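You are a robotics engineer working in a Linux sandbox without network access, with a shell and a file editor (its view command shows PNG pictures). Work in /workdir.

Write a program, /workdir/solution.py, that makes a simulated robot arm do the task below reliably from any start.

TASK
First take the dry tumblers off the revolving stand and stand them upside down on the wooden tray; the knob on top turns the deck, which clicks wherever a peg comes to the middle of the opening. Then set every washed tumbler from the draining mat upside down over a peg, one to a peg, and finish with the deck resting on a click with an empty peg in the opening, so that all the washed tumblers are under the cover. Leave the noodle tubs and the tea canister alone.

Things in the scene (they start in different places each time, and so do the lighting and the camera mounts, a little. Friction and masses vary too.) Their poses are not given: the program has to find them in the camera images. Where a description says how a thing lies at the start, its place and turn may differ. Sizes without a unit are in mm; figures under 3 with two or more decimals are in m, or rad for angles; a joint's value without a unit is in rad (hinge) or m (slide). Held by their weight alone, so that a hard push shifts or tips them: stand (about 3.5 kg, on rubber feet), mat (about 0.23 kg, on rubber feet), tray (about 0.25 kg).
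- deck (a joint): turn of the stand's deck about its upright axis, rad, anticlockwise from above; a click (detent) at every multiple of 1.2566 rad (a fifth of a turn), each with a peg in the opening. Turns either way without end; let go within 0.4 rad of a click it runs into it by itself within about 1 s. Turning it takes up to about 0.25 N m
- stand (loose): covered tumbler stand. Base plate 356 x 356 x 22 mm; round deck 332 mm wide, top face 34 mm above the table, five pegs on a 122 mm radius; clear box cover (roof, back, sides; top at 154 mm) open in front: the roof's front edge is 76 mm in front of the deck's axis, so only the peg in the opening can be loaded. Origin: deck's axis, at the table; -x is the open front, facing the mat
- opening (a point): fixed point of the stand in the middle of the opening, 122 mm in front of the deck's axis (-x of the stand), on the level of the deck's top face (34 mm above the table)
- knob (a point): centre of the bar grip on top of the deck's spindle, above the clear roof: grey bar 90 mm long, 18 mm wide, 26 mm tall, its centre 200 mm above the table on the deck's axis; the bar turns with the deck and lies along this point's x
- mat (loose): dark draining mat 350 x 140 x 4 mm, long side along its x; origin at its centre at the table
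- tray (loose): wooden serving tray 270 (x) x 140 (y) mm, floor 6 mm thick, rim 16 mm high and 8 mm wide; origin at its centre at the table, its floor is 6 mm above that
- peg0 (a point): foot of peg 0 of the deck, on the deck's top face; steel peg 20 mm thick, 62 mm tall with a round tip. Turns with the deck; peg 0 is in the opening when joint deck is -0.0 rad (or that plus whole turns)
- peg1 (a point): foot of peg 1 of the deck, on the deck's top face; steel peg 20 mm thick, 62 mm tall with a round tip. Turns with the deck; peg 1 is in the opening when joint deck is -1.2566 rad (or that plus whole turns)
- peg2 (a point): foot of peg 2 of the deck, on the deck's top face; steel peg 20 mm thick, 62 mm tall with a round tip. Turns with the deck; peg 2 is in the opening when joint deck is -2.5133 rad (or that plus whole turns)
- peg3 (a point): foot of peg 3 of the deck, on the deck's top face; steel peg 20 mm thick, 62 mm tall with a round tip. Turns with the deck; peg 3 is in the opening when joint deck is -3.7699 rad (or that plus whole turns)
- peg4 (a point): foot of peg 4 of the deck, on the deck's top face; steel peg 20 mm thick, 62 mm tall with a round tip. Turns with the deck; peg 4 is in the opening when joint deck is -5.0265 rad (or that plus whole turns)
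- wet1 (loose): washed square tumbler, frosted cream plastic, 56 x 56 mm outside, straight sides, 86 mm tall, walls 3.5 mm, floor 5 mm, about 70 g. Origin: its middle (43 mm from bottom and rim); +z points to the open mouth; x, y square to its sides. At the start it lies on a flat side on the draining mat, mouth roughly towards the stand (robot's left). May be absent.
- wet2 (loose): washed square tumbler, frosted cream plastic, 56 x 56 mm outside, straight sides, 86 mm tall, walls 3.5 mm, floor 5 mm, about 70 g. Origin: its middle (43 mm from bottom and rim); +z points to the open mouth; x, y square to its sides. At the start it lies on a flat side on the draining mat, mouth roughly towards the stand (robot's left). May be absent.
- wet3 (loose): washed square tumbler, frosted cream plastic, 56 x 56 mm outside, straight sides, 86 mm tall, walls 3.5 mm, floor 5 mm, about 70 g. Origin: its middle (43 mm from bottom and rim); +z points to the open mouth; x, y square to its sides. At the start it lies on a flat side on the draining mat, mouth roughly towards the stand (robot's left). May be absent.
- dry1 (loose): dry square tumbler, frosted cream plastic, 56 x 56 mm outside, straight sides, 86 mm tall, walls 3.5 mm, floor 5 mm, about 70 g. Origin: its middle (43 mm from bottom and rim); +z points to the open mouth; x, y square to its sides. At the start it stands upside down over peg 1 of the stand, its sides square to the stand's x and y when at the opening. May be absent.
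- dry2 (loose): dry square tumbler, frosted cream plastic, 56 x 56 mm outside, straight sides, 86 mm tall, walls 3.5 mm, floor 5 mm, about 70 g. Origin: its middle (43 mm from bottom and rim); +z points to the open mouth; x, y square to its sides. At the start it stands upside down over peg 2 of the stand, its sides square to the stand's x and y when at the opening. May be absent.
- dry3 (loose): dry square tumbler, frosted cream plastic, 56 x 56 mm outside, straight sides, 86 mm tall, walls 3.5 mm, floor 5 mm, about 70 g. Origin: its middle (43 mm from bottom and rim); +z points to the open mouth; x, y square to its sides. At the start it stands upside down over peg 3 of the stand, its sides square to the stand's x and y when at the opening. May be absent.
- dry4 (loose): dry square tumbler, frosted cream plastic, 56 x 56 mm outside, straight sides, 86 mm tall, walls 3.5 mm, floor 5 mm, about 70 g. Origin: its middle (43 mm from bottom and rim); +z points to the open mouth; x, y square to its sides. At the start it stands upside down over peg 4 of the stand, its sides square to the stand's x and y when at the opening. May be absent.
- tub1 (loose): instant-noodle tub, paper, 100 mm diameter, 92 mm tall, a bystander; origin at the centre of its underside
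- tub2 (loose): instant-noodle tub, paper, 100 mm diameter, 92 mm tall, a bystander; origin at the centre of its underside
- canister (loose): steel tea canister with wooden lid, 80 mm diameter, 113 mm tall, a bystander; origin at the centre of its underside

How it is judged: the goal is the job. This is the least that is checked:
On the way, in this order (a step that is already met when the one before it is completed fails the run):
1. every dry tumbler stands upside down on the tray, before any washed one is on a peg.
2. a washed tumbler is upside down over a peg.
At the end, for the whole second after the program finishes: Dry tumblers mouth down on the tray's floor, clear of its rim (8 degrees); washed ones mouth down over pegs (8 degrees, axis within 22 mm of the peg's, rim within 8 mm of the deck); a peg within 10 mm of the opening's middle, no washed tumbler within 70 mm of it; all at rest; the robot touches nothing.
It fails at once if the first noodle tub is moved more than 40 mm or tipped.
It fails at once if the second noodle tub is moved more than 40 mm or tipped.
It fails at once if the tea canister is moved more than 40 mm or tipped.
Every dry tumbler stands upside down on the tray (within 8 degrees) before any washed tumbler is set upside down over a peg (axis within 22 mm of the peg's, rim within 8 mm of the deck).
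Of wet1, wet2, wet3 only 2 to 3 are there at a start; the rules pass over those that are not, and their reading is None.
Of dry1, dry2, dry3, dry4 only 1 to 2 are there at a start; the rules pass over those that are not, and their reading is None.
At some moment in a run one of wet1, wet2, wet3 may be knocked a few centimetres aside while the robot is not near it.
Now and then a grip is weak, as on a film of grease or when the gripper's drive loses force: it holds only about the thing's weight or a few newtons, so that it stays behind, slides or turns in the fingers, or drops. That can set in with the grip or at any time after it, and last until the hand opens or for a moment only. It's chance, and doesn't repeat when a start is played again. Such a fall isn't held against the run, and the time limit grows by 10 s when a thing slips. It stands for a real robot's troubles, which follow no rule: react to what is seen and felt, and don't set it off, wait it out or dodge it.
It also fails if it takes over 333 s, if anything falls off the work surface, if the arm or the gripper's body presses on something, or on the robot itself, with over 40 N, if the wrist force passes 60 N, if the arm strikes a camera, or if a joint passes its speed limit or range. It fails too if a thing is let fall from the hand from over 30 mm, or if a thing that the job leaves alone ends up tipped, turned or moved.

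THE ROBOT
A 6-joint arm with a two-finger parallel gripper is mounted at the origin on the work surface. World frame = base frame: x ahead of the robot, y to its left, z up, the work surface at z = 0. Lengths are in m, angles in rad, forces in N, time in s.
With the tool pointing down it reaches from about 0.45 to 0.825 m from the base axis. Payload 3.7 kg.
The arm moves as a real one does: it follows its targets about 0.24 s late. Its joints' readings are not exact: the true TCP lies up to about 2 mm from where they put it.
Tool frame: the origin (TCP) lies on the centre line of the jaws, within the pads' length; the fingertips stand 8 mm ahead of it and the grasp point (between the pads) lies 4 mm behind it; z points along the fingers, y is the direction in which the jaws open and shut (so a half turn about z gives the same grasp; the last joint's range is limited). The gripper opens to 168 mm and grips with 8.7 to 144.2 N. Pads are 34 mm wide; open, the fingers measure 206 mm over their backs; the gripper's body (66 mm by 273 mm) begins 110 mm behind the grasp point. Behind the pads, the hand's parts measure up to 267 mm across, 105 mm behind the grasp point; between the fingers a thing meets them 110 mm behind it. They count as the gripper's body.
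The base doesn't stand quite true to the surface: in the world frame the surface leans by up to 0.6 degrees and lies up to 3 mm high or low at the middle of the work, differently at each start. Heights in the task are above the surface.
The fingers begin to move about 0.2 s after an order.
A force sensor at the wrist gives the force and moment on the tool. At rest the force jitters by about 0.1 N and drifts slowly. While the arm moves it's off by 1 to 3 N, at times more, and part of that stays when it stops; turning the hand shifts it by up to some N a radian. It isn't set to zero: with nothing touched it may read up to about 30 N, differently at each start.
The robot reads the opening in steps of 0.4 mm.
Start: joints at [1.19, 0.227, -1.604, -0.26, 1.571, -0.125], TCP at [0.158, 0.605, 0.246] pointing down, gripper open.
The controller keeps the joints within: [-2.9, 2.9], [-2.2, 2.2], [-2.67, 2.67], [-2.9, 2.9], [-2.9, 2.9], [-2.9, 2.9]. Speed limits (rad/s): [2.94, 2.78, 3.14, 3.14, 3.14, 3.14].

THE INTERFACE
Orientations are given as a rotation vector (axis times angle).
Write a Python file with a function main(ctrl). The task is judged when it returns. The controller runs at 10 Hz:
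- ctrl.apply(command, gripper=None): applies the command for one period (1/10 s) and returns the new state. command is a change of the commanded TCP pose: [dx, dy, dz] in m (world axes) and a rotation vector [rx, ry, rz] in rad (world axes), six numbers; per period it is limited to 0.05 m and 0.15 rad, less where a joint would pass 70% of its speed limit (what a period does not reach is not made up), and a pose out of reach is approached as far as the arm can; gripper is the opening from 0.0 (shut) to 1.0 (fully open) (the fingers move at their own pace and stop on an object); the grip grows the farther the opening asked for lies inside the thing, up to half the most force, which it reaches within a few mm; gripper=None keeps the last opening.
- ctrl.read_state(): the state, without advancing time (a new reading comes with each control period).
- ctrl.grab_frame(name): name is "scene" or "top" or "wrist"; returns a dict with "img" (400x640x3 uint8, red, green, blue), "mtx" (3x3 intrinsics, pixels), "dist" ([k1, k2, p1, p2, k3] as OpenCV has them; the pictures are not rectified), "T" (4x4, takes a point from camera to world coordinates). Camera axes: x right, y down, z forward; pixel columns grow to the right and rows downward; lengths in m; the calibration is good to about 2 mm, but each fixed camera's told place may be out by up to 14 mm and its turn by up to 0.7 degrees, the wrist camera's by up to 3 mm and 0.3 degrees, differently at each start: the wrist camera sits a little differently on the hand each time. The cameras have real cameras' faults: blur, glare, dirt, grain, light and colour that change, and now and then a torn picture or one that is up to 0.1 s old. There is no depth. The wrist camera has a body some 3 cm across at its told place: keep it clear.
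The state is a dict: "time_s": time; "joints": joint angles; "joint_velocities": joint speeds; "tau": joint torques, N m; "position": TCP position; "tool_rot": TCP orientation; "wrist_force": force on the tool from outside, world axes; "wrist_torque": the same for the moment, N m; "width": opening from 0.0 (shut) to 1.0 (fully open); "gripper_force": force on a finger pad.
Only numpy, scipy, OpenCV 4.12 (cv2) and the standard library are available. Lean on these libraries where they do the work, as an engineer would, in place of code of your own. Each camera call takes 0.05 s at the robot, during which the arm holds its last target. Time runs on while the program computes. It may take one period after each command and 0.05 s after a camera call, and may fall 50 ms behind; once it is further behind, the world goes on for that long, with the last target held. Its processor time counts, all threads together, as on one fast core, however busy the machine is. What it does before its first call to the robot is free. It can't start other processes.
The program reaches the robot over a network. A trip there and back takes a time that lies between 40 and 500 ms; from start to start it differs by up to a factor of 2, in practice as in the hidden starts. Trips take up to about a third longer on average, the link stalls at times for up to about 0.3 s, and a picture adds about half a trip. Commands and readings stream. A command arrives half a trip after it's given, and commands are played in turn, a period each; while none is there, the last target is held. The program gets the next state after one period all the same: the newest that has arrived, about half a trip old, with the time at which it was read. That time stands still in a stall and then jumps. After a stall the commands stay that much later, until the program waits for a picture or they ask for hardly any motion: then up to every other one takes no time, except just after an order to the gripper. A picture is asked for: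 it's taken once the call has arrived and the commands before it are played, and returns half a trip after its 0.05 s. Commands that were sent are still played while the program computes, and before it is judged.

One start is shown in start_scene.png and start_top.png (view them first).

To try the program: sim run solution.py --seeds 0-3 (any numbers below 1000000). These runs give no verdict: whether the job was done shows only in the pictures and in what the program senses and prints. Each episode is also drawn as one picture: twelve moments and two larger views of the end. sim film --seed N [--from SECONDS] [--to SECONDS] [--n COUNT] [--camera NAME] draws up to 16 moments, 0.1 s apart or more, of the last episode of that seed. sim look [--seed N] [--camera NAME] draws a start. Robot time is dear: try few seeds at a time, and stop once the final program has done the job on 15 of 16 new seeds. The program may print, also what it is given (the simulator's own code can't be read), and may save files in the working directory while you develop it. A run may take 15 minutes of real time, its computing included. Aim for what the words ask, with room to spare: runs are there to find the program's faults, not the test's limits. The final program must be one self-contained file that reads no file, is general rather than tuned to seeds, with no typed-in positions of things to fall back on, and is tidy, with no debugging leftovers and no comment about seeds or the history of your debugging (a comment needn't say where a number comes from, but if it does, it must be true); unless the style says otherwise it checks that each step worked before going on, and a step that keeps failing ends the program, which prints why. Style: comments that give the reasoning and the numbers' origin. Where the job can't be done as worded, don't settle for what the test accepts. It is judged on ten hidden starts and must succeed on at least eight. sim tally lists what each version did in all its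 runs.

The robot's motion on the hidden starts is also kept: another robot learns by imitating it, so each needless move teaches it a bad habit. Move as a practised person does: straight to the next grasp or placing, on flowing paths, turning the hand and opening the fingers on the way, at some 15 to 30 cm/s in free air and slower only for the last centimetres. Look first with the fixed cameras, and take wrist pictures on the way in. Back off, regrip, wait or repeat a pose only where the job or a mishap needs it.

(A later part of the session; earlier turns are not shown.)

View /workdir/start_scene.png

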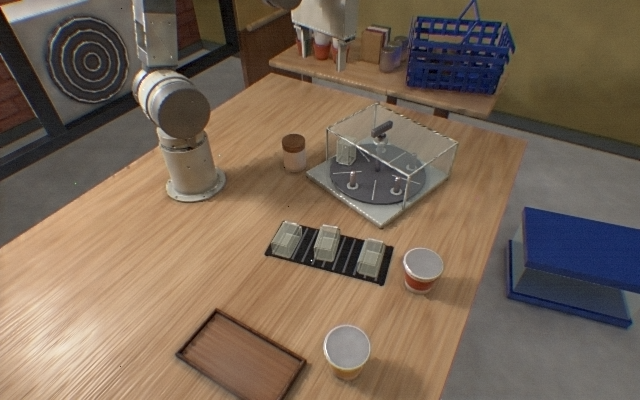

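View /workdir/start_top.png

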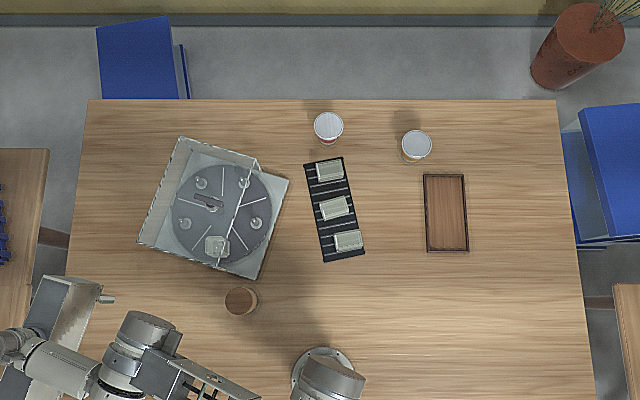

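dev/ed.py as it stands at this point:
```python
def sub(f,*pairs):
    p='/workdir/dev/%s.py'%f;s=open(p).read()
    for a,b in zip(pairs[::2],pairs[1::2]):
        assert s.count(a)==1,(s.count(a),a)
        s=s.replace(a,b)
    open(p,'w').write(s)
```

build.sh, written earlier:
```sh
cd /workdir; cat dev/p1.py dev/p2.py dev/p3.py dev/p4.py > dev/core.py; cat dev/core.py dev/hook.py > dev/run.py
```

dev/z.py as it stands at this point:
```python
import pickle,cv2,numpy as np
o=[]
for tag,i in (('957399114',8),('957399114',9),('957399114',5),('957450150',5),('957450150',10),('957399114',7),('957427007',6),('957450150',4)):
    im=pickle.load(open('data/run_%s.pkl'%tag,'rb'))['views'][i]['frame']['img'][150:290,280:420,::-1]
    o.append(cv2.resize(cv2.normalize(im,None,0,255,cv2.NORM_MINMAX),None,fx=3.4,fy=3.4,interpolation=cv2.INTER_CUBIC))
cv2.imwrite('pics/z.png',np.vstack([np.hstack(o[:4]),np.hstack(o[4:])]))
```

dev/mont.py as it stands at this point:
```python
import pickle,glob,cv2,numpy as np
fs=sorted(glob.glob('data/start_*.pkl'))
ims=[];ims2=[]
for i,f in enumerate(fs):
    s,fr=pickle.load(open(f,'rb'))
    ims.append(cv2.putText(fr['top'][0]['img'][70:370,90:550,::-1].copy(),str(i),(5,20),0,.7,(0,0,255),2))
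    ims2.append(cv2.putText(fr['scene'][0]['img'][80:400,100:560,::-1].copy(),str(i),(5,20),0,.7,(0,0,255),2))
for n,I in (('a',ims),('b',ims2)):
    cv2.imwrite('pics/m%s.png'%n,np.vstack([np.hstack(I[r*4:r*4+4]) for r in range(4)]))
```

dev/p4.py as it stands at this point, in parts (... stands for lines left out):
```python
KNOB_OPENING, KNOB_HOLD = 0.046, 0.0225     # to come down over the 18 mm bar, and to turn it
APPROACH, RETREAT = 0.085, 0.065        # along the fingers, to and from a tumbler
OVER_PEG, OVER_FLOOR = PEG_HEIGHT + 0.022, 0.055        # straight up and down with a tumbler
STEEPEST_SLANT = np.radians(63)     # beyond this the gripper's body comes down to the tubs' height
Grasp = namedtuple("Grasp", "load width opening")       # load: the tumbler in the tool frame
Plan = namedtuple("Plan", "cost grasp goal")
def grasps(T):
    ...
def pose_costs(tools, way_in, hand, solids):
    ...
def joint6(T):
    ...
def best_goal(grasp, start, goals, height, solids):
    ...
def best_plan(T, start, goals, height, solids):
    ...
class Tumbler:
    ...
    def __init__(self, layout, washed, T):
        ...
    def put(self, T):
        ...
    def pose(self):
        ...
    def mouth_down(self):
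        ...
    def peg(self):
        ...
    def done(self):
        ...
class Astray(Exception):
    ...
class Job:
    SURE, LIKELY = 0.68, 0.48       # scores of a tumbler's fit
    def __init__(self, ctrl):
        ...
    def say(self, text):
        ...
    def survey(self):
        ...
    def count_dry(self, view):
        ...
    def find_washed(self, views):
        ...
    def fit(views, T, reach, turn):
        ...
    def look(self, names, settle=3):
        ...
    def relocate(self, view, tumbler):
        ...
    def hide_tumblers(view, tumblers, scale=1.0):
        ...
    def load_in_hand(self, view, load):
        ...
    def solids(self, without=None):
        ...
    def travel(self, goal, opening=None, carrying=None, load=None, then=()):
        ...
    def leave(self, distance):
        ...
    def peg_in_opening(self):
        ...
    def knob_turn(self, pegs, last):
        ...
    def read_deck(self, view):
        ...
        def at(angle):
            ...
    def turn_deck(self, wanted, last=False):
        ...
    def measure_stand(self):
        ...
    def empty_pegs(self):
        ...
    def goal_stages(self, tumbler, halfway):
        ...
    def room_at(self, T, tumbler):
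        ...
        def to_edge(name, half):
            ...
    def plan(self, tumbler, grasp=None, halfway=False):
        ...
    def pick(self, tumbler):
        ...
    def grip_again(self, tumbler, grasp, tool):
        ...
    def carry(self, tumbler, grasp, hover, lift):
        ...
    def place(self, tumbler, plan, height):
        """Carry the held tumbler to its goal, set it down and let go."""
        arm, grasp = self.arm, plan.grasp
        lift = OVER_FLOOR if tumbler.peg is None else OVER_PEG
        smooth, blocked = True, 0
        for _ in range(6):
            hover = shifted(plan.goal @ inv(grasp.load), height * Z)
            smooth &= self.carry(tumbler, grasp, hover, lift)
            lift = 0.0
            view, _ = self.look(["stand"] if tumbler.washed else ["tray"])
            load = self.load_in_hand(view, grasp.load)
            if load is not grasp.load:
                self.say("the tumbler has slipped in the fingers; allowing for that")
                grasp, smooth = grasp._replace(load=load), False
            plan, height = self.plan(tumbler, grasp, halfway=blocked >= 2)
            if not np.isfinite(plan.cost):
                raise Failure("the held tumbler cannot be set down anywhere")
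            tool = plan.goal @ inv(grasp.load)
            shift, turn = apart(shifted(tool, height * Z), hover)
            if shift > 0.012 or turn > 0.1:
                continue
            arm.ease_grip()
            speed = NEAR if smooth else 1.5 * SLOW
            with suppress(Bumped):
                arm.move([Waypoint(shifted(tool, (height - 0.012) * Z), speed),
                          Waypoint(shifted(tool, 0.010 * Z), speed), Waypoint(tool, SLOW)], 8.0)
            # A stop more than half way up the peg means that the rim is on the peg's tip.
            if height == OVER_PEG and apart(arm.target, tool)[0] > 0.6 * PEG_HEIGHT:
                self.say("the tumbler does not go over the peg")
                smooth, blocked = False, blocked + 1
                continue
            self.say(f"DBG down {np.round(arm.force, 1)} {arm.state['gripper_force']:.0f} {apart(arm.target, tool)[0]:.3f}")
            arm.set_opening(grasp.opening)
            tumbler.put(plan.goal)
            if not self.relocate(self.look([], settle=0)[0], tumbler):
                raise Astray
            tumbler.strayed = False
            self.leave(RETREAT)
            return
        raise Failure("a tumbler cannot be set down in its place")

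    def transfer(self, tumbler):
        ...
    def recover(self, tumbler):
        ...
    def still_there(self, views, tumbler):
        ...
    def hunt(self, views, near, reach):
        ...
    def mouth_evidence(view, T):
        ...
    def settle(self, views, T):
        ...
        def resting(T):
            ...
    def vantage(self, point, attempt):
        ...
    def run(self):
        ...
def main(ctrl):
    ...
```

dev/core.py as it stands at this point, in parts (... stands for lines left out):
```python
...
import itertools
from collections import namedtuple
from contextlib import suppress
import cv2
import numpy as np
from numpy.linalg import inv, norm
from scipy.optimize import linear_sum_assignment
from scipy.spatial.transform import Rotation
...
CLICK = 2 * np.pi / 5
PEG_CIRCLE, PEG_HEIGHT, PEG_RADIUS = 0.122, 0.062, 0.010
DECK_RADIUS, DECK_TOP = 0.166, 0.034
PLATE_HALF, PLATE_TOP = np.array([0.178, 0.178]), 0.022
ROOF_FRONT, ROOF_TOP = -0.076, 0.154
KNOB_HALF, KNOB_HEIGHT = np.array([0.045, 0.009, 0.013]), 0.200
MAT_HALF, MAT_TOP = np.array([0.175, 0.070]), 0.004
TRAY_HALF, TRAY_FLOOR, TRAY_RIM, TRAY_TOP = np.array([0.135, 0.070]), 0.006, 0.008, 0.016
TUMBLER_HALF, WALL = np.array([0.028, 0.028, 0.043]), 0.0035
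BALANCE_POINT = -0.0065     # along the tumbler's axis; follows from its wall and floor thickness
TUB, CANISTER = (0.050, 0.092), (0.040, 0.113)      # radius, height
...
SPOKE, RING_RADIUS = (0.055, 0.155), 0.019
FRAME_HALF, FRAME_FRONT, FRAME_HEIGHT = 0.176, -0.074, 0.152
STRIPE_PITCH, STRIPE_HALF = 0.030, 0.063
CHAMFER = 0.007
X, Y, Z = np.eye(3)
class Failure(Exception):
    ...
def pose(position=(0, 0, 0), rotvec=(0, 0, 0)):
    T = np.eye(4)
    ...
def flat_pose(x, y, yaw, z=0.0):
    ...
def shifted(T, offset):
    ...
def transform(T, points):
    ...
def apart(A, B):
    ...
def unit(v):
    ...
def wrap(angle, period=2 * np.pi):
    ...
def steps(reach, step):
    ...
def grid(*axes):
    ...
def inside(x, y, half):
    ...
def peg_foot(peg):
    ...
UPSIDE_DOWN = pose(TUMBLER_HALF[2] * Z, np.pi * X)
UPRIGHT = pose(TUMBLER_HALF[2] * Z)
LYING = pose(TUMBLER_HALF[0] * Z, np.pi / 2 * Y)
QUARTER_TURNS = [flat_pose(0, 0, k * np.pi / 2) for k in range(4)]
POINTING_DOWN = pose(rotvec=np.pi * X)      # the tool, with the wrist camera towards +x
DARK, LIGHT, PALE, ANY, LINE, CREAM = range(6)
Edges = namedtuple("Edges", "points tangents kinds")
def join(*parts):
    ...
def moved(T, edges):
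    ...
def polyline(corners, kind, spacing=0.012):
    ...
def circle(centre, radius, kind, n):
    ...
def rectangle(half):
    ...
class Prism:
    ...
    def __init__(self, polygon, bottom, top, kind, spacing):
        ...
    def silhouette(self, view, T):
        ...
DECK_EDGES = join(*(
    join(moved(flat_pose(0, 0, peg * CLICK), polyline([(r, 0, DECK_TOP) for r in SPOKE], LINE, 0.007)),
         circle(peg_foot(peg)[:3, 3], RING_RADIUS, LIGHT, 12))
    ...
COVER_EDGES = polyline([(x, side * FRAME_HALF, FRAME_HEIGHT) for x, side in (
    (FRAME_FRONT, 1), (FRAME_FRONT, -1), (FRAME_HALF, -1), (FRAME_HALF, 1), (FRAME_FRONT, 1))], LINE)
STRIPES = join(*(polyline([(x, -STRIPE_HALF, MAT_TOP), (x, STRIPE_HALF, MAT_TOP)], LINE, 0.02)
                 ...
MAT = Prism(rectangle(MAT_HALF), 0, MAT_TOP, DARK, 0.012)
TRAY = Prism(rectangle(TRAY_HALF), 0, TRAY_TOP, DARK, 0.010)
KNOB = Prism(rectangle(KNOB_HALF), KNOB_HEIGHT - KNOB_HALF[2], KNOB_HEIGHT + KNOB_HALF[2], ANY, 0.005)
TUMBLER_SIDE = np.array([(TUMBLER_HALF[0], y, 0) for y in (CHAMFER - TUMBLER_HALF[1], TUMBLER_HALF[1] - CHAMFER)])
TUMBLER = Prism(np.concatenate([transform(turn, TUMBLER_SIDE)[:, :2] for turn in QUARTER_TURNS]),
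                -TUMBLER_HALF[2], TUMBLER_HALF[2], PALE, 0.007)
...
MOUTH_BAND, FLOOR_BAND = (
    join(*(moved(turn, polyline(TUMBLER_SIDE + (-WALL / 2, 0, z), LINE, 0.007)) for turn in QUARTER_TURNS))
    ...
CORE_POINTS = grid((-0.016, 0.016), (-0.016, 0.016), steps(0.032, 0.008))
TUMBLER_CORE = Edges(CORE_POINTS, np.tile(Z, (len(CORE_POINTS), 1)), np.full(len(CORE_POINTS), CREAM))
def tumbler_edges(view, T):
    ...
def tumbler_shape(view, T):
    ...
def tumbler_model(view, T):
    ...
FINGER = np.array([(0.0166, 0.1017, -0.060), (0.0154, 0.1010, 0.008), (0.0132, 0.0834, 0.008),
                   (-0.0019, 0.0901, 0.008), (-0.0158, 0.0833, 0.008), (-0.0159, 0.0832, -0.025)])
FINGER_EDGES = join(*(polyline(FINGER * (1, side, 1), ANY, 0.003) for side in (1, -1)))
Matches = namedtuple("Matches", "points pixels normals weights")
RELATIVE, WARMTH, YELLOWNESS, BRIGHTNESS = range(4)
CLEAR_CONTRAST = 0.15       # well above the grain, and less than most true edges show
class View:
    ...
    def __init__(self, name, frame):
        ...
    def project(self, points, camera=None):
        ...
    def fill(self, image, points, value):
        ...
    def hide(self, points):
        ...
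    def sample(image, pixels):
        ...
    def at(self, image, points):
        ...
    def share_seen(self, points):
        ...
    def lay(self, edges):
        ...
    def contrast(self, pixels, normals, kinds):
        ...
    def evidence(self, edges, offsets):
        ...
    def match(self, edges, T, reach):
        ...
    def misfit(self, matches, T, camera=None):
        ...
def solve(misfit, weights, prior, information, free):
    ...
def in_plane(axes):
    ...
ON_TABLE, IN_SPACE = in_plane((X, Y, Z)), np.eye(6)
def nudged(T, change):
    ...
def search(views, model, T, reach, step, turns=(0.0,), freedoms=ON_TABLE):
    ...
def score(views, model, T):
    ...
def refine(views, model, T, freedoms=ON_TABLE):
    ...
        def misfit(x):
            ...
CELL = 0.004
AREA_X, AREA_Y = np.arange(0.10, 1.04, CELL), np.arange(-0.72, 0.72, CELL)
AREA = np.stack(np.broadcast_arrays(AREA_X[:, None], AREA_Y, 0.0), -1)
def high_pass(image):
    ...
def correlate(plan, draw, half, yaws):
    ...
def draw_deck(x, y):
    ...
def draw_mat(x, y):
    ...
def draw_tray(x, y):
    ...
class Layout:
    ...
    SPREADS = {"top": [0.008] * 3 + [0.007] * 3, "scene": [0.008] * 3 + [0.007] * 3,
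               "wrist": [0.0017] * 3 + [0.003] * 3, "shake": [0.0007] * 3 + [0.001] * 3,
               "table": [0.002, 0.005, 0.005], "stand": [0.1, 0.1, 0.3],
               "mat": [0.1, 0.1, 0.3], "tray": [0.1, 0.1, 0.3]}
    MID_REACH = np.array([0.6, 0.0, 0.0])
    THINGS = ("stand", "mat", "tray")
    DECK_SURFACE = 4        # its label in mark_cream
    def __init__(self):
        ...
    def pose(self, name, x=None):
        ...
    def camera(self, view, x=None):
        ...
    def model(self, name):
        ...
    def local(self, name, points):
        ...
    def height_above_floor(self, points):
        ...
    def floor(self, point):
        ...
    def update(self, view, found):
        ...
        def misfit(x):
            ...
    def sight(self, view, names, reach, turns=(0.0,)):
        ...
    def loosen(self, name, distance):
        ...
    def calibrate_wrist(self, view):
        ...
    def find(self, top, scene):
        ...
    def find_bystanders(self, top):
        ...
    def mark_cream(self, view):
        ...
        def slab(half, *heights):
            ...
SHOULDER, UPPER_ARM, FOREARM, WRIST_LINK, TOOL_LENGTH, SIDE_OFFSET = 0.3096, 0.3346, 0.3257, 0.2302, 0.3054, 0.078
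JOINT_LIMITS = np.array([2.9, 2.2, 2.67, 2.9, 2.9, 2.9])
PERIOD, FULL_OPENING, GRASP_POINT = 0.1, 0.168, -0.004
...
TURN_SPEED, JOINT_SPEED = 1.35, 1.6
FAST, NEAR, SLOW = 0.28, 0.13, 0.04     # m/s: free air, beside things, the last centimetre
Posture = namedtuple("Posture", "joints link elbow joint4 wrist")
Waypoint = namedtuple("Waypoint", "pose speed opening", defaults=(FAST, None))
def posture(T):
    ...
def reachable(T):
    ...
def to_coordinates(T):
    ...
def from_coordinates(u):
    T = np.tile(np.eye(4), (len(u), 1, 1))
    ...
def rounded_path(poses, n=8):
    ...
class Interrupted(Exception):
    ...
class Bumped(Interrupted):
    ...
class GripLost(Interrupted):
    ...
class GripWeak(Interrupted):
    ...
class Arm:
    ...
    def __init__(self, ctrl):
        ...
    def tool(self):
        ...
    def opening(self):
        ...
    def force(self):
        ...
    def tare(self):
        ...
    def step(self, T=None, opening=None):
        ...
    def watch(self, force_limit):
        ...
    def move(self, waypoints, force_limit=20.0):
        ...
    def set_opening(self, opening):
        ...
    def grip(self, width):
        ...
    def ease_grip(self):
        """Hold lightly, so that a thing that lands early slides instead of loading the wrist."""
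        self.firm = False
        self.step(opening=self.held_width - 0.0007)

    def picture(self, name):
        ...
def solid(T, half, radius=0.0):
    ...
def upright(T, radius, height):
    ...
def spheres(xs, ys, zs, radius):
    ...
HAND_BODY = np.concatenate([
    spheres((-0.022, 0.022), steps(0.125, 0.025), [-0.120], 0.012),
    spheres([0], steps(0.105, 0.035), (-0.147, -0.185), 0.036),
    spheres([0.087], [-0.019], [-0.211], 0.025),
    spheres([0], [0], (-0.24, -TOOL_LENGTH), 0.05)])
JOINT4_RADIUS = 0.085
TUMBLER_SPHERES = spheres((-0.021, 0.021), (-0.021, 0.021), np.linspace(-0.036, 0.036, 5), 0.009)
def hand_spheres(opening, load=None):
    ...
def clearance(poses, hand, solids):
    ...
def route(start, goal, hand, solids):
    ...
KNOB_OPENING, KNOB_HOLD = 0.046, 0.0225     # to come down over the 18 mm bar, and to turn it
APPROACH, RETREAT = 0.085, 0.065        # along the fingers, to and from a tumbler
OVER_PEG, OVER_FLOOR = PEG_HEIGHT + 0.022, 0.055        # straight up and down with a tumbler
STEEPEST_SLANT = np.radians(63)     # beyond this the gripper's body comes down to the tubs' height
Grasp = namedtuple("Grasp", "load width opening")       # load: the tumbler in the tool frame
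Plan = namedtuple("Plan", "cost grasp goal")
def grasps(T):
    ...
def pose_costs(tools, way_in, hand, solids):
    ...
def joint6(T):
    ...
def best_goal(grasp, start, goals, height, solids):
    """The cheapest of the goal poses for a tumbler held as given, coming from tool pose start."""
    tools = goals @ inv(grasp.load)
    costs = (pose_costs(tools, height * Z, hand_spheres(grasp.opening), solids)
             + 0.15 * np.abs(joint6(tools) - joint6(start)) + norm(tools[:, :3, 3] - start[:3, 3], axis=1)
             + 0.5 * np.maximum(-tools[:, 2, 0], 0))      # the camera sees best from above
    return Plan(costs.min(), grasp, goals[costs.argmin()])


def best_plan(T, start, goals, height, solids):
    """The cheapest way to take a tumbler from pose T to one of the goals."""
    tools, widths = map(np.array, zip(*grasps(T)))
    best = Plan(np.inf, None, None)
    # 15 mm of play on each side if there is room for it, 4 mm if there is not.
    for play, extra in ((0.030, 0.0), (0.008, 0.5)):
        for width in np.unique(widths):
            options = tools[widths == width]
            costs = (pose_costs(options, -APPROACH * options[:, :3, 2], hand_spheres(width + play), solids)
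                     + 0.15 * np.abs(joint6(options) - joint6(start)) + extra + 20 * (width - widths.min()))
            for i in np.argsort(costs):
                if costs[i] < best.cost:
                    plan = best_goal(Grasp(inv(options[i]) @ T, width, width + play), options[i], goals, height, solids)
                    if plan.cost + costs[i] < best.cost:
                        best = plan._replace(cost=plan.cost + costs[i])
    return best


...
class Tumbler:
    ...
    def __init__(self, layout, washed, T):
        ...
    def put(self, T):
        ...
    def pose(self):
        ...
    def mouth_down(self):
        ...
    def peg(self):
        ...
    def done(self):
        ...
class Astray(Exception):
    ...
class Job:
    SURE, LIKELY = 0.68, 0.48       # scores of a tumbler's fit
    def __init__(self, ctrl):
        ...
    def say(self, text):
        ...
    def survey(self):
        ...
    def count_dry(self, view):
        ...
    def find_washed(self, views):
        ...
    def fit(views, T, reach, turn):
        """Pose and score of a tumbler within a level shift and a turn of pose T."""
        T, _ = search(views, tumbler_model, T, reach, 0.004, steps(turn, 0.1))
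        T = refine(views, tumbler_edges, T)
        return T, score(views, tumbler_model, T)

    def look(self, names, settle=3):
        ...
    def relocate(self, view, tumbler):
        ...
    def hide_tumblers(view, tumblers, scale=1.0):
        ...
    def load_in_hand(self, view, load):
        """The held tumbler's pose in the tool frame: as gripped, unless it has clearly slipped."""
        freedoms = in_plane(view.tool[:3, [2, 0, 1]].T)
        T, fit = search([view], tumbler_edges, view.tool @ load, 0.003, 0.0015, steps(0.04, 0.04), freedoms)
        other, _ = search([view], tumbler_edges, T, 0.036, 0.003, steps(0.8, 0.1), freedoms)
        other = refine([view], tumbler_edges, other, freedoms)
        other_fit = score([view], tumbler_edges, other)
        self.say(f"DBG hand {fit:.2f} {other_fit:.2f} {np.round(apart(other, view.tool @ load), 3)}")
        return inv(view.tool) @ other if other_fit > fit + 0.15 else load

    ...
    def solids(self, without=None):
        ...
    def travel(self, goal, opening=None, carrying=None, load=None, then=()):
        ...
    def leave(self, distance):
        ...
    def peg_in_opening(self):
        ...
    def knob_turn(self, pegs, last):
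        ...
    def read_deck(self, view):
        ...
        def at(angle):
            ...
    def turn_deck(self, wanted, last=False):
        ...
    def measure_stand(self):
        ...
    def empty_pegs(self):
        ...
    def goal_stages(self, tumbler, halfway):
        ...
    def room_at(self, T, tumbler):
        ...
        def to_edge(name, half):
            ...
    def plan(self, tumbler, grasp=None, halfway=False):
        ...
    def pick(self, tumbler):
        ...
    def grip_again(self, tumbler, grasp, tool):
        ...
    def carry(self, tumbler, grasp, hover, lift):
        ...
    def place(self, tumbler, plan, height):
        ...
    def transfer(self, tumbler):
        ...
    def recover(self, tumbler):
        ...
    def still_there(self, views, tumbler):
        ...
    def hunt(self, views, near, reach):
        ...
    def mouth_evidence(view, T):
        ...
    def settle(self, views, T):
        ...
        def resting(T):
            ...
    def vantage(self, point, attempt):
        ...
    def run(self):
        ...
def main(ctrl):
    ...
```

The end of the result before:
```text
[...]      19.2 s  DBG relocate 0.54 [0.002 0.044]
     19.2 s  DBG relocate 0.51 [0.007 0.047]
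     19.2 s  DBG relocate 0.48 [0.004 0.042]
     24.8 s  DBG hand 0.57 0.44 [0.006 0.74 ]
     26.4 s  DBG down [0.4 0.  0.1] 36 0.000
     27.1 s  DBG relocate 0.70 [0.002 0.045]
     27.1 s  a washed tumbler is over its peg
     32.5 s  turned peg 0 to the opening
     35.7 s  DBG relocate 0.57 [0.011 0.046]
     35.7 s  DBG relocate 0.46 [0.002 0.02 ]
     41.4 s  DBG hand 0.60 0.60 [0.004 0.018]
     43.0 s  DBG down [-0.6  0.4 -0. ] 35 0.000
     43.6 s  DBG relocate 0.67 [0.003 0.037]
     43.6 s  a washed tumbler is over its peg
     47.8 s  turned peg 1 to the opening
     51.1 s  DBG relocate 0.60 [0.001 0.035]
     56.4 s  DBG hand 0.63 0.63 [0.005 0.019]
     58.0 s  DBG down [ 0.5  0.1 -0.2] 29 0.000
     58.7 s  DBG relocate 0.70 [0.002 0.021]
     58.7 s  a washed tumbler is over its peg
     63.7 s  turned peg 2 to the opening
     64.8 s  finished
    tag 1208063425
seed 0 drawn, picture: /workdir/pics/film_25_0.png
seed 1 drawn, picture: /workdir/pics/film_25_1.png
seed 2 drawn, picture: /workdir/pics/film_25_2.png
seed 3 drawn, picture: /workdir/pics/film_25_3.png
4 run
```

```bash
cd /workdir; cat > dev/z.py <<'E'
import pickle,cv2,numpy as np,sys
o=[]
for a in sys.argv[1:]:
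  tag,ts=a.split(':');V=[v for v in pickle.load(open('data/run_%s.pkl'%tag,'rb'))['views'] if v['name']=='wrist']
  for t in map(float,ts.split(',')):
    v=min(V,key=lambda v:abs(v['state']['time_s']-t))
    im=v['frame']['img'][70:290,180:500,::-1]
    o.append(cv2.putText(cv2.resize(im,None,fx=2,fy=2,interpolation=cv2.INTER_CUBIC),'%s %.1f'%(tag[-3:],v['state']['time_s']),(5,20),0,.6,(255,0,0),2))
while len(o)%3:o.append(o[0]*0)
cv2.imwrite('pics/z.png',np.vstack([np.hstack(o[k:k+3]) for k in range(0,len(o),3)]))
E
python3 dev/z.py 1208130549:35.6,38.9,41.8,50.3,68.3,80 1208096411:37.5,43.3,54 1208234001:38.3,49,21.6
```

View /workdir/pics/z.png

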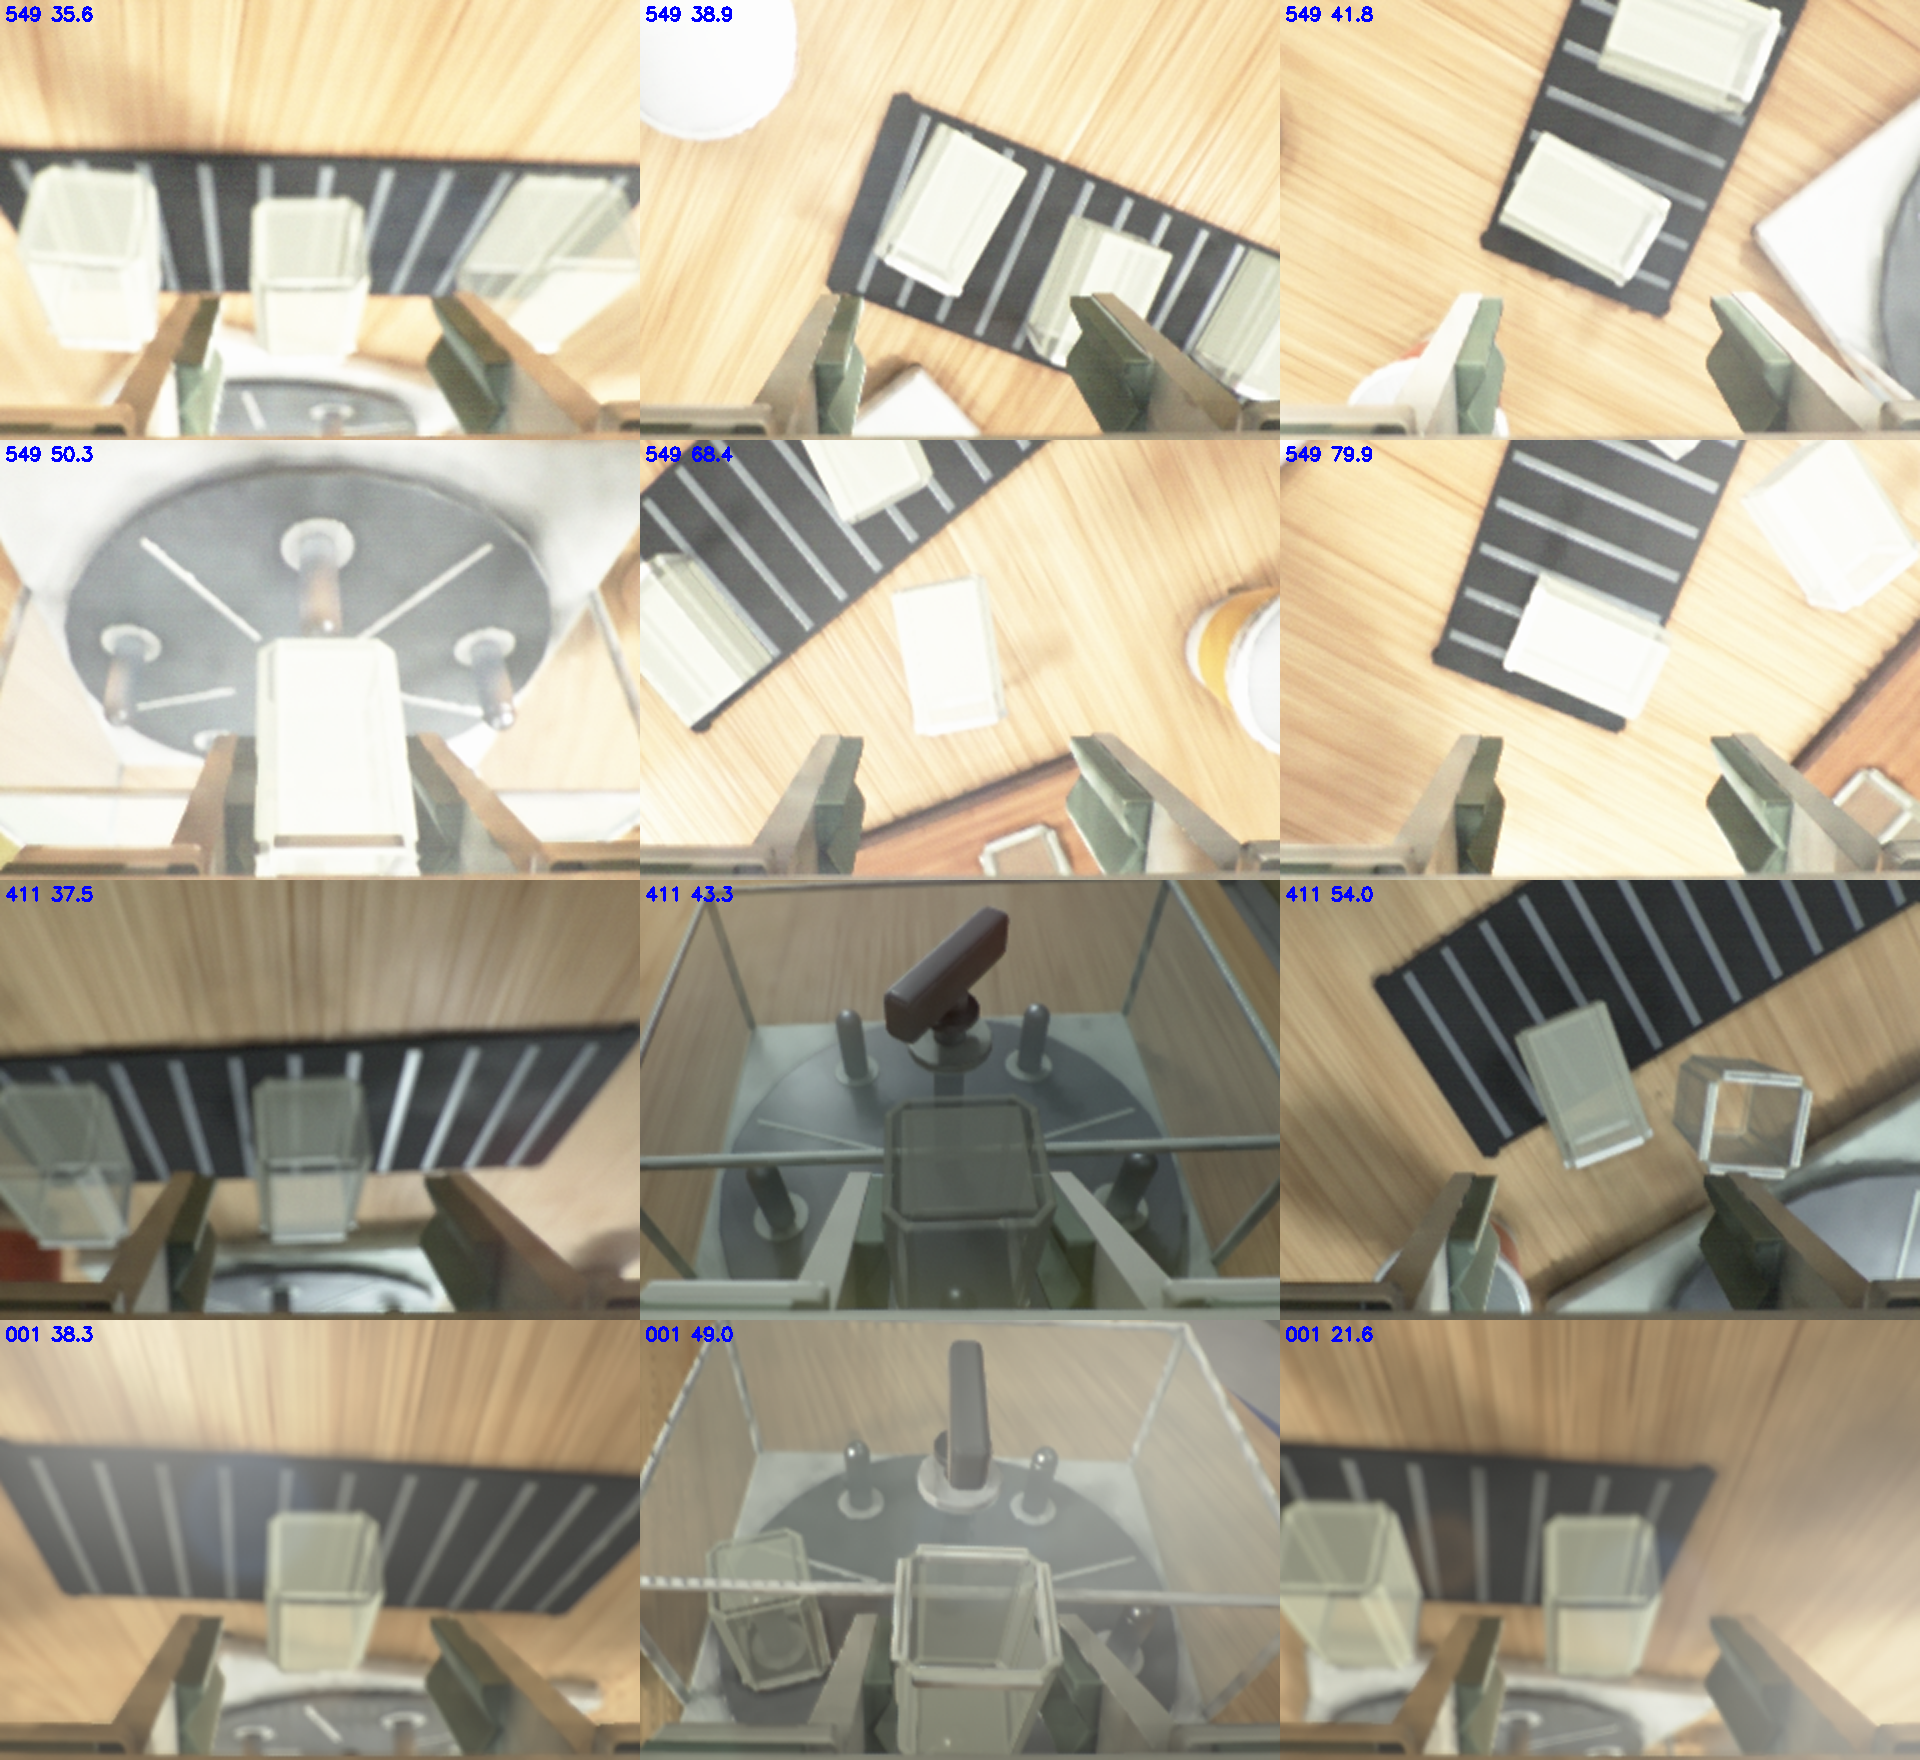

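```bash
cd /workdir; cat > dev/bench.py <<'E'
import pickle,glob,sys
from core import *
def mkview(v,L):
    w=View(v['name'],v['frame']);st=v['state']
    class C:
        def read_state(s): return st
        def grab_frame(s,n): return v['frame']
    a=Arm(C());a.camera_mount=MOUNT;a.target=v['target']
    if 'load' in v:a.held_width=.056
    w=a.picture(v['name']);w.camera=L.camera(w);return w
s,fr=pickle.load(open(sorted(glob.glob('data/start_*.pkl'))[0],'rb'));MOUNT=inv(pose(s['position'],s['tool_rot']))@fr['wrist'][0]['T']
def runs(pat='*'):
    for f in sorted(glob.glob('data/run_%s.pkl'%pat)):
        d=pickle.load(open(f,'rb'));d['tag']=f[9:-4]
        d['bad']=min([t for t,m in d['out'] if 'looking' in m or 'slipped' in m or 'does not go' in m]+[999]);yield d
def views(d,name='wrist',upto=None):
    V=d['views']
    for i,v in enumerate(V):
        if v['name']!=name or v['x'] is None or i<3 or v['state']['time_s']>(upto or d['bad']+.01): continue
        L=Layout();L.x=(V[i+1]['x'] if i+1<len(V) else d['x']).copy();L.deck_angle=v['angle'];w=mkview(v,L);L.mark_cream(w);yield v,w,L
E
cat > dev/b1.py <<'E'
from bench import *
rows=[]
for d in runs():
    for v,w,L in views(d,upto=42 if d['tag']=='1208130549' else None):
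        for washed,T in v['tumblers']:
            if 'load' in v and False: continue
            if abs(T[2,2])>.3 or w.share_seen(transform(T,TUMBLER.edges.points))<.85: continue
            if T[1,2]<0:T=T@pose(rotvec=np.pi*X)
            T,_=search([w],tumbler_shape,T,.03,.003,steps(.1,.05));T=refine([w],TUMBLER.silhouette,T);sc=score([w],tumbler_shape,T)
            if sc<.55: continue
            c=unit(w.camera[:3,3]-T[:3,3]);dist=norm(w.camera[:3,3]-T[:3,3])
            rows.append((d['tag'][-3:],v['state']['time_s'],sc,c[2],c@T[:3,2],dist,v['frame'],w,T))
print(len(rows))
o=[]
for r in sorted(rows,key=lambda r:r[4]):
    w,T=r[-2:];u=w.project(transform(T,np.array([[0,0,0],[0,0,.043]])));dv=unit(u[1]-u[0]);s=r[5]*(1)/280
    a,b=np.meshgrid(np.linspace(-.05,.05,150),np.linspace(.065,-.065,195));P=u[0]+(b[...,None]*dv+a[...,None]*np.array([-dv[1],dv[0]]))/s
    im=cv2.remap(r[6]['img'][...,::-1],P.astype('f4'),None,cv2.INTER_CUBIC)
    o.append(cv2.putText(im,'%s %.2f %.2f'%(r[0],r[2],r[4]),(2,12),0,.45,(255,0,0),1))
while len(o)%12:o.append(o[0]*0)
cv2.imwrite('pics/z.png',np.vstack([np.hstack(o[k:k+12]) for k in range(0,len(o),12)]))
E
export OMP_NUM_THREADS=1; python3 dev/b1.py
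```

View /workdir/pics/z.png

```text
38
```

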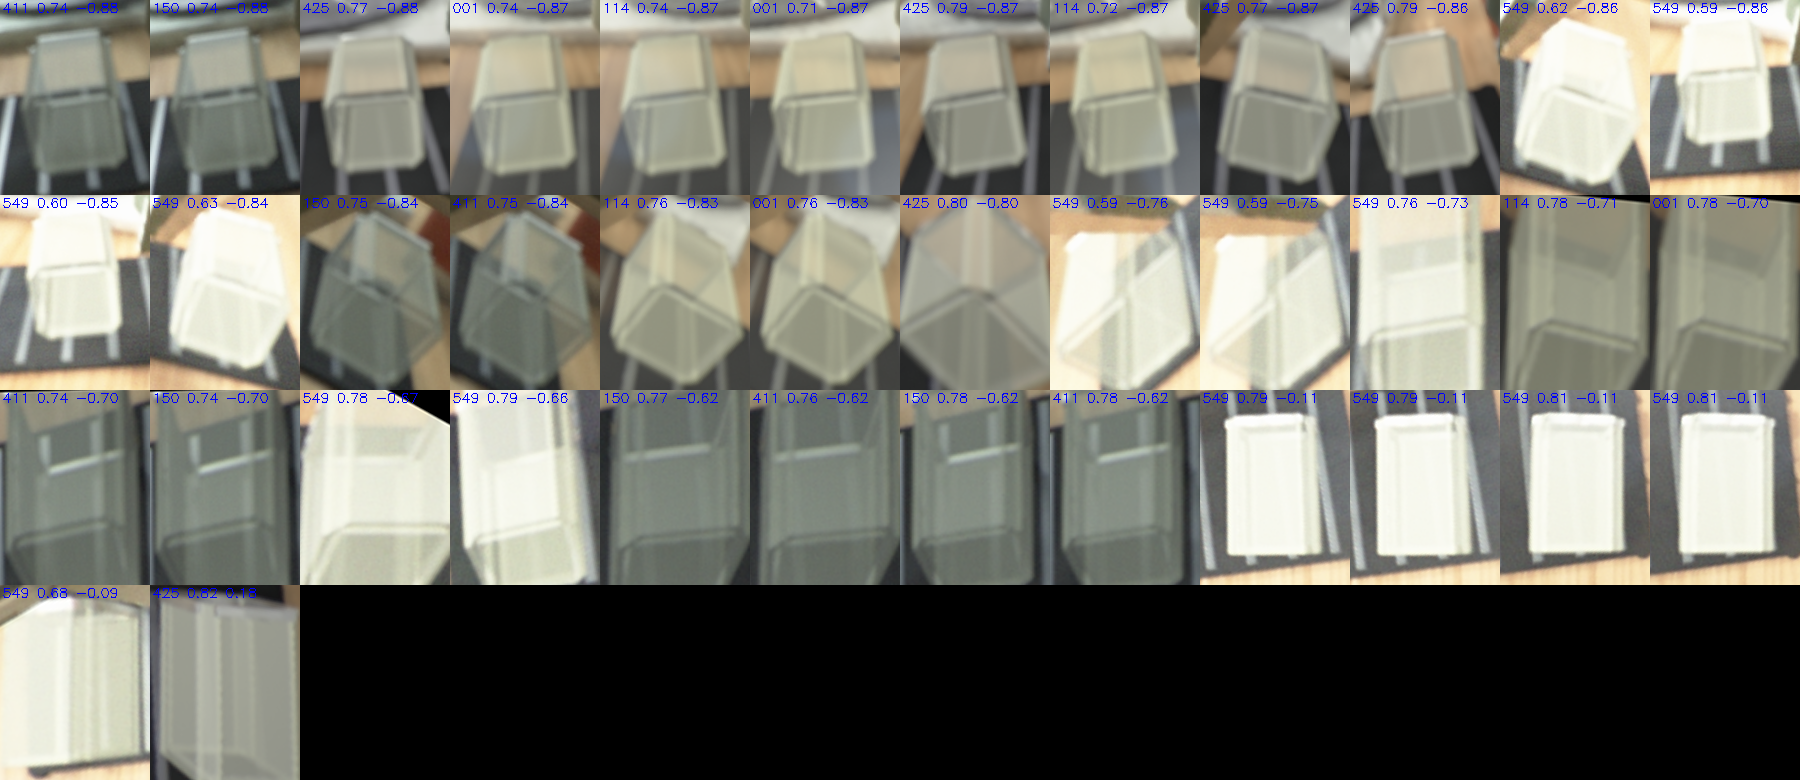

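```bash
cd /workdir/dev; python3 - <<'E'
from ed import sub
sub('p4','''             + 0.5 * np.maximum(-tools[:, 2, 0], 0))      # the camera sees best from above''','''             )''','''+ extra + 20 * (width - widths.min()))''','''+ extra + 20 * (width - widths.min())
                     + np.maximum(-options[:, 2, 0], 0))        # the camera sees best from above''',
'''        T, _ = search(views, tumbler_model, T, reach, 0.004, steps(turn, 0.1))
        T = refine(views, tumbler_edges, T)
        return T, score(views, tumbler_model, T)''','''        T, _ = search(views, tumbler_shape, T, reach, 0.003, steps(turn, 0.1))
        T = refine(views, TUMBLER.silhouette, T)
        return T, score(views, tumbler_shape, T)''','return inv(view.tool) @ other if other_fit > fit + 0.15 else load','return load')
sub('p3','self.held_width - 0.0007','self.held_width - 0.0003')
E
cat > collect.py <<'E'

def tour(self,T,specs):
    for yaw,slant,dist in specs:
        opts=[]
        for dy in (0,.25,-.25,.5,-.5):
          for spin in (0,np.pi,np.pi/2,-np.pi/2):
            cam=pose(T[:3,3])@flat_pose(0,0,yaw+dy)@pose(rotvec=(np.pi-slant)*Y)@flat_pose(0,0,spin)@pose((0,.04,-dist))
            tool=cam@inv(self.arm.camera_mount)
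            if clearance(tool[None],hand_spheres(.09),self.solids())[0]>.02: opts.append((abs(dy)+.1*abs(joint6(tool)-joint6(self.arm.target))+np.arccos(-tool[2,2]),len(opts),tool))
        if opts:
            self.travel(min(opts)[2],.11);self.look(['mat','tray'])
def run(self):
    self.survey()
    dry=[t for t in self.tumblers if not t.washed];wet=[t for t in self.tumblers if t.washed]
    self.turn_deck(lambda:[t.peg for t in dry])
    d=[t for t in dry if t.peg==self.peg_in_opening][0];self.transfer(d)
    tour(self,d.pose,[(0,0,.33),(np.pi/2,.5,.33)])
    wet.sort(key=lambda t:abs(t.pose[0,3]-.58))
    tour(self,wet[0].pose,[(np.pi/2,.6,.33),(0,0,.36),(-np.pi/2,.6,.33)])
    self.transfer(wet[0])
    gs=self.goal_stages;T=wet[1].pose
    P=self.layout.floor(T[:3,3]*(1,0,1)+Y*(T[1,3]+(-.125 if int(T[0,3]*1e4)%2 else 0)))
    self.goal_stages=lambda t,h:[(np.array([P@flat_pose(0,0,k*np.pi/6)@UPRIGHT for k in range(12)]),.055)]
    self.transfer(wet[1])
    tour(self,wet[1].pose,[(0,0,.33),(np.pi/2,.5,.33)])
Job.run=run
def norec(self,t): raise Failure('mishap')
Job.recover=norec
E
cd ..; sh dev/build.sh; cat dev/core.py dev/collect.py dev/hook.py > dev/run2.py; mkdir data/old; mv data/run_* data/old/; sim run dev/run2.py --seeds 0-7 | grep -v pegs
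```

```text
seed 0: ran (49.16 s, 1.63 s of it while the program computed)
  peaks (forces smoothed over 0.04 s; joint_speed as a share of its limit): {'wrist_N': 15.8, 'joint_speed': 0.51}
  printed:
      6.9 s  turned peg 1 to the opening
      9.0 s  DBG relocate 0.48 [0.002 0.013]
     14.2 s  DBG hand 0.41 0.51 [0.041 0.12 ]
     15.6 s  DBG down [ 0.1 -0.5 -0.4] 48 0.000
     16.2 s  DBG relocate 0.76 [0.003 0.012]
     28.4 s  DBG relocate 0.78 [0.001 0.011]
     28.4 s  DBG relocate 0.71 [0.002 0.011]
     28.4 s  DBG relocate 0.72 [0.002 0.   ]
     30.6 s  the grip is weak; gripping again
     31.8 s  DBG relocate 0.69 [0.001 0.017]
     36.3 s  DBG hand 0.39 0.42 [0.011 0.605]
     37.9 s  DBG down [ 0.3 -0.   0.1] 24 0.000
     38.5 s  DBG relocate 0.53 [0.001 0.13 ]
     41.0 s  DBG relocate 0.76 [0.001 0.008]
     41.0 s  DBG relocate 0.65 [0.004 0.008]
     45.5 s  DBG hand 0.62 0.62 [0.002 0.043]
     46.9 s  DBG down [-2.1  1.  12.2] 36 0.005
     47.6 s  DBG relocate 0.32 [0.058 0.016]
     47.6 s  the tumbler is not where it should be; looking for it
     47.6 s  giving up: mishap
    tag 1501422368
seed 1: ran (52.42 s, 1.51 s of it while the program computed)
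  peaks (forces smoothed over 0.04 s; joint_speed as a share of its limit): {'wrist_N': 14.21, 'joint_speed': 0.5}
  printed:
      7.1 s  turned peg 1 to the opening
      9.2 s  DBG relocate 0.75 [0.004 0.028]
     14.2 s  DBG hand 0.53 0.56 [0.011 0.099]
     15.5 s  DBG down [-0.2  0.1 -0.8] 26 0.000
     16.2 s  DBG relocate 0.70 [0.002 0.012]
     28.1 s  DBG relocate 0.80 [0.002 0.012]
     28.1 s  DBG relocate 0.77 [0.001 0.011]
     33.3 s  DBG hand 0.22 0.44 [0.016 0.765]
     34.9 s  DBG down [ 0.2 -0.3 -0.6] 28 0.000
     35.5 s  DBG relocate 0.70 [0.008 0.036]
     37.7 s  DBG relocate 0.80 [0.001 0.009]
     43.4 s  DBG hand 0.64 0.67 [0.005 0.442]
     44.7 s  DBG down [-0.1 -0.3 -0.4] 34 0.000
     45.3 s  DBG relocate 0.66 [0.004 0.132]
     51.1 s  finished
    tag 1501456465
seed 2: ran (47.22 s, 1.2 s of it while the program computed)
  peaks (forces smoothed over 0.04 s; joint_speed as a share of its limit): {'wrist_N': 30.22, 'joint_speed': 0.5}
  printed:
      7.7 s  turned peg 4 to the opening
      9.9 s  DBG relocate 0.61 [0.005 0.035]
     14.9 s  DBG hand 0.63 0.66 [0.007 0.001]
     16.3 s  DBG down [ 0.3  0.1 -0.3] 30 0.000
     17.0 s  DBG relocate 0.64 [0.003 0.028]
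     29.1 s  DBG relocate 0.81 [0.001 0.003]
     29.1 s  DBG relocate 0.79 [0.001 0.001]
     31.1 s  the grip is weak; gripping again
     32.3 s  DBG relocate 0.75 [0.002 0.013]
     33.2 s  the grip is weak; gripping again
     34.8 s  DBG relocate 0.75 [0.001 0.   ]
     39.1 s  DBG hand 0.45 0.47 [0.021 0.602]
     40.7 s  DBG down [-0.1  0.2  0.5] 11 0.000
     41.4 s  DBG relocate 0.65 [0.007 0.115]
     43.7 s  DBG relocate 0.82 [0.    0.002]
     45.8 s  giving up: there is no free way to the next pose
    tag 1501317468
seed 3: ran (49.93 s, 1.27 s of it while the program computed)
  peaks (forces smoothed over 0.04 s; joint_speed as a share of its limit): {'wrist_N': 17.91, 'joint_speed': 0.5}
  printed:
      7.3 s  turned peg 4 to the opening
      9.4 s  DBG relocate 0.81 [0.005 0.038]
     14.7 s  DBG hand 0.63 0.63 [0.002 0.003]
     16.0 s  DBG down [ 0.6 -0.  -0.6] 14 0.000
     16.6 s  DBG relocate 0.79 [0.001 0.02 ]
     28.9 s  DBG relocate 0.82 [0.    0.021]
     28.9 s  DBG relocate 0.81 [0.    0.011]
     28.9 s  DBG relocate 0.80 [0.001 0.067]
     34.2 s  DBG hand 0.31 0.41 [0.011 0.606]
     35.9 s  DBG down [-0.1 -0.4 -0.4] 11 0.000
     36.5 s  DBG relocate 0.73 [0.006 0.098]
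     38.8 s  DBG relocate 0.82 [0.002 0.007]
     38.8 s  DBG relocate 0.80 [0.    0.001]
     43.1 s  DBG hand 0.64 0.65 [0.004 0.517]
     44.5 s  DBG down [-7.4 -1.3 15.8] 17 0.006
     45.1 s  DBG relocate 0.70 [0.014 0.17 ]
     48.6 s  finished
    tag 1501404441
seed 4: ran (52.88 s, 1.07 s of it while the program computed)
  peaks (forces smoothed over 0.04 s; joint_speed as a share of its limit): {'wrist_N': 48.03, 'joint_speed': 0.51}
  printed:
      7.4 s  turned peg 1 to the opening
      9.6 s  DBG relocate 0.78 [0.003 0.014]
     14.7 s  DBG hand 0.62 0.65 [0.    0.014]
     16.0 s  DBG down [-0.3 -0.4 -0.6] 39 0.000
     16.7 s  DBG relocate 0.79 [0.003 0.008]
     28.7 s  DBG relocate 0.82 [0.001 0.018]
     28.7 s  DBG relocate 0.80 [0.    0.029]
     34.2 s  DBG hand 0.46 0.50 [0.024 0.608]
     35.8 s  DBG down [0.1 0.5 0.1] 28 0.000
     36.4 s  DBG relocate 0.75 [0.004 0.064]
     40.4 s  DBG relocate 0.81 [0.002 0.009]
     44.5 s  DBG hand 0.36 0.55 [0.014 0.01 ]
     45.9 s  DBG down [-21.4   1.9  40.8] 35 0.006
     46.5 s  DBG relocate 0.76 [0.003 0.028]
     51.6 s  finished
    tag 1545426305
seed 5: ran (49.25 s, 1.33 s of it while the program computed)
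  peaks (forces smoothed over 0.04 s; joint_speed as a share of its limit): {'wrist_N': 16.95, 'joint_speed': 0.51}
  printed:
      7.5 s  turned peg 4 to the opening
      9.6 s  DBG relocate 0.77 [0.005 0.003]
     14.5 s  DBG hand 0.66 0.66 [0.003 0.003]
     15.8 s  DBG down [ 0.4 -0.3 -0.2] 20 0.000
     16.5 s  DBG relocate 0.79 [0.    0.027]
     28.1 s  DBG relocate 0.81 [0.001 0.002]
     28.1 s  DBG relocate 0.78 [0.001 0.05 ]
     28.1 s  DBG relocate 0.80 [0.001 0.019]
     33.2 s  DBG hand 0.38 0.44 [0.011 0.071]
     34.9 s  DBG down [-0.3 -0.2 -0.5] 13 0.000
     35.5 s  DBG relocate 0.71 [0.006 0.096]
     38.0 s  DBG relocate 0.81 [0.001 0.027]
     38.0 s  DBG relocate 0.67 [0.001 0.006]
     42.4 s  DBG hand 0.63 0.63 [0.002 0.093]
     43.8 s  DBG down [-7.9 -0.6 14.8] 12 0.005
     44.4 s  DBG relocate 0.71 [0.007 0.082]
     47.9 s  finished
    tag 1547826497
seed 6: ran (40.03 s, 1.13 s of it while the program computed)
  peaks (forces smoothed over 0.04 s; joint_speed as a share of its limit): {'wrist_N': 18.62, 'joint_speed': 0.51}
  printed:
      7.9 s  turned peg 2 to the opening
      9.9 s  DBG relocate 0.78 [0.001 0.041]
     15.2 s  DBG hand 0.62 0.62 [0.003 0.   ]
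     16.6 s  DBG down [ 0.3  0.  -0.3] 23 0.000
     17.3 s  DBG relocate 0.73 [0.002 0.001]
     29.6 s  DBG relocate 0.80 [0.002 0.005]
     29.6 s  DBG relocate 0.49 [0.067 0.351]
     33.1 s  the grip is weak; carrying on
     35.6 s  DBG hand 0.41 0.43 [0.011 0.856]
     37.8 s  DBG down [ 0.1 -0.1 -0.3] 11 0.000
     38.6 s  DBG relocate 0.75 [0.005 0.063]
     38.6 s  giving up: a tumbler lies where the hand cannot take it
    tag 1553011664
seed 7: ran (54.41 s, 1.11 s of it while the program computed)
  peaks (forces smoothed over 0.04 s; joint_speed as a share of its limit): {'wrist_N': 19.78, 'joint_speed': 0.51}
  printed:
      6.8 s  turned peg 1 to the opening
      9.0 s  DBG relocate 0.72 [0.003 0.048]
     10.9 s  the grip is weak; gripping again
     12.5 s  DBG relocate 0.49 [0.001 0.009]
     13.3 s  the grip is weak; gripping again
     14.6 s  DBG relocate 0.49 [0.    0.005]
     18.7 s  DBG hand 0.35 0.50 [0.042 0.128]
     20.0 s  DBG down [ 0.1 -0.  -0.2] 11 0.000
     20.6 s  DBG relocate 0.78 [0.001 0.044]
     32.5 s  DBG relocate 0.82 [0.    0.006]
     32.5 s  DBG relocate 0.80 [0.001 0.006]
     38.2 s  DBG hand 0.48 0.44 [0.009 0.603]
     39.8 s  DBG down [-0.  -0.4  0.3] 33 0.000
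     40.4 s  DBG relocate 0.69 [0.006 0.165]
     43.0 s  DBG relocate 0.82 [0.001 0.011]
     43.0 s  DBG relocate 0.77 [0.001 0.003]
     47.5 s  DBG hand 0.61 0.61 [0.001 0.134]
     48.9 s  DBG down [-8.6  1.2 18.1] 29 0.006
     49.6 s  DBG relocate 0.69 [0.01  0.219]
     53.1 s  finished
    tag 1554768448
seed 0 drawn, picture: /workdir/pics/film_33_0.png
seed 1 drawn, picture: /workdir/pics/film_33_1.png
seed 2 drawn, picture: /workdir/pics/film_33_2.png
seed 3 drawn, picture: /workdir/pics/film_33_3.png
seed 4 drawn, picture: /workdir/pics/film_33_4.png
seed 5 drawn, picture: /workdir/pics/film_33_5.png
seed 6 drawn, picture: /workdir/pics/film_33_6.png
seed 7 drawn, picture: /workdir/pics/film_33_7.png
8 run
```

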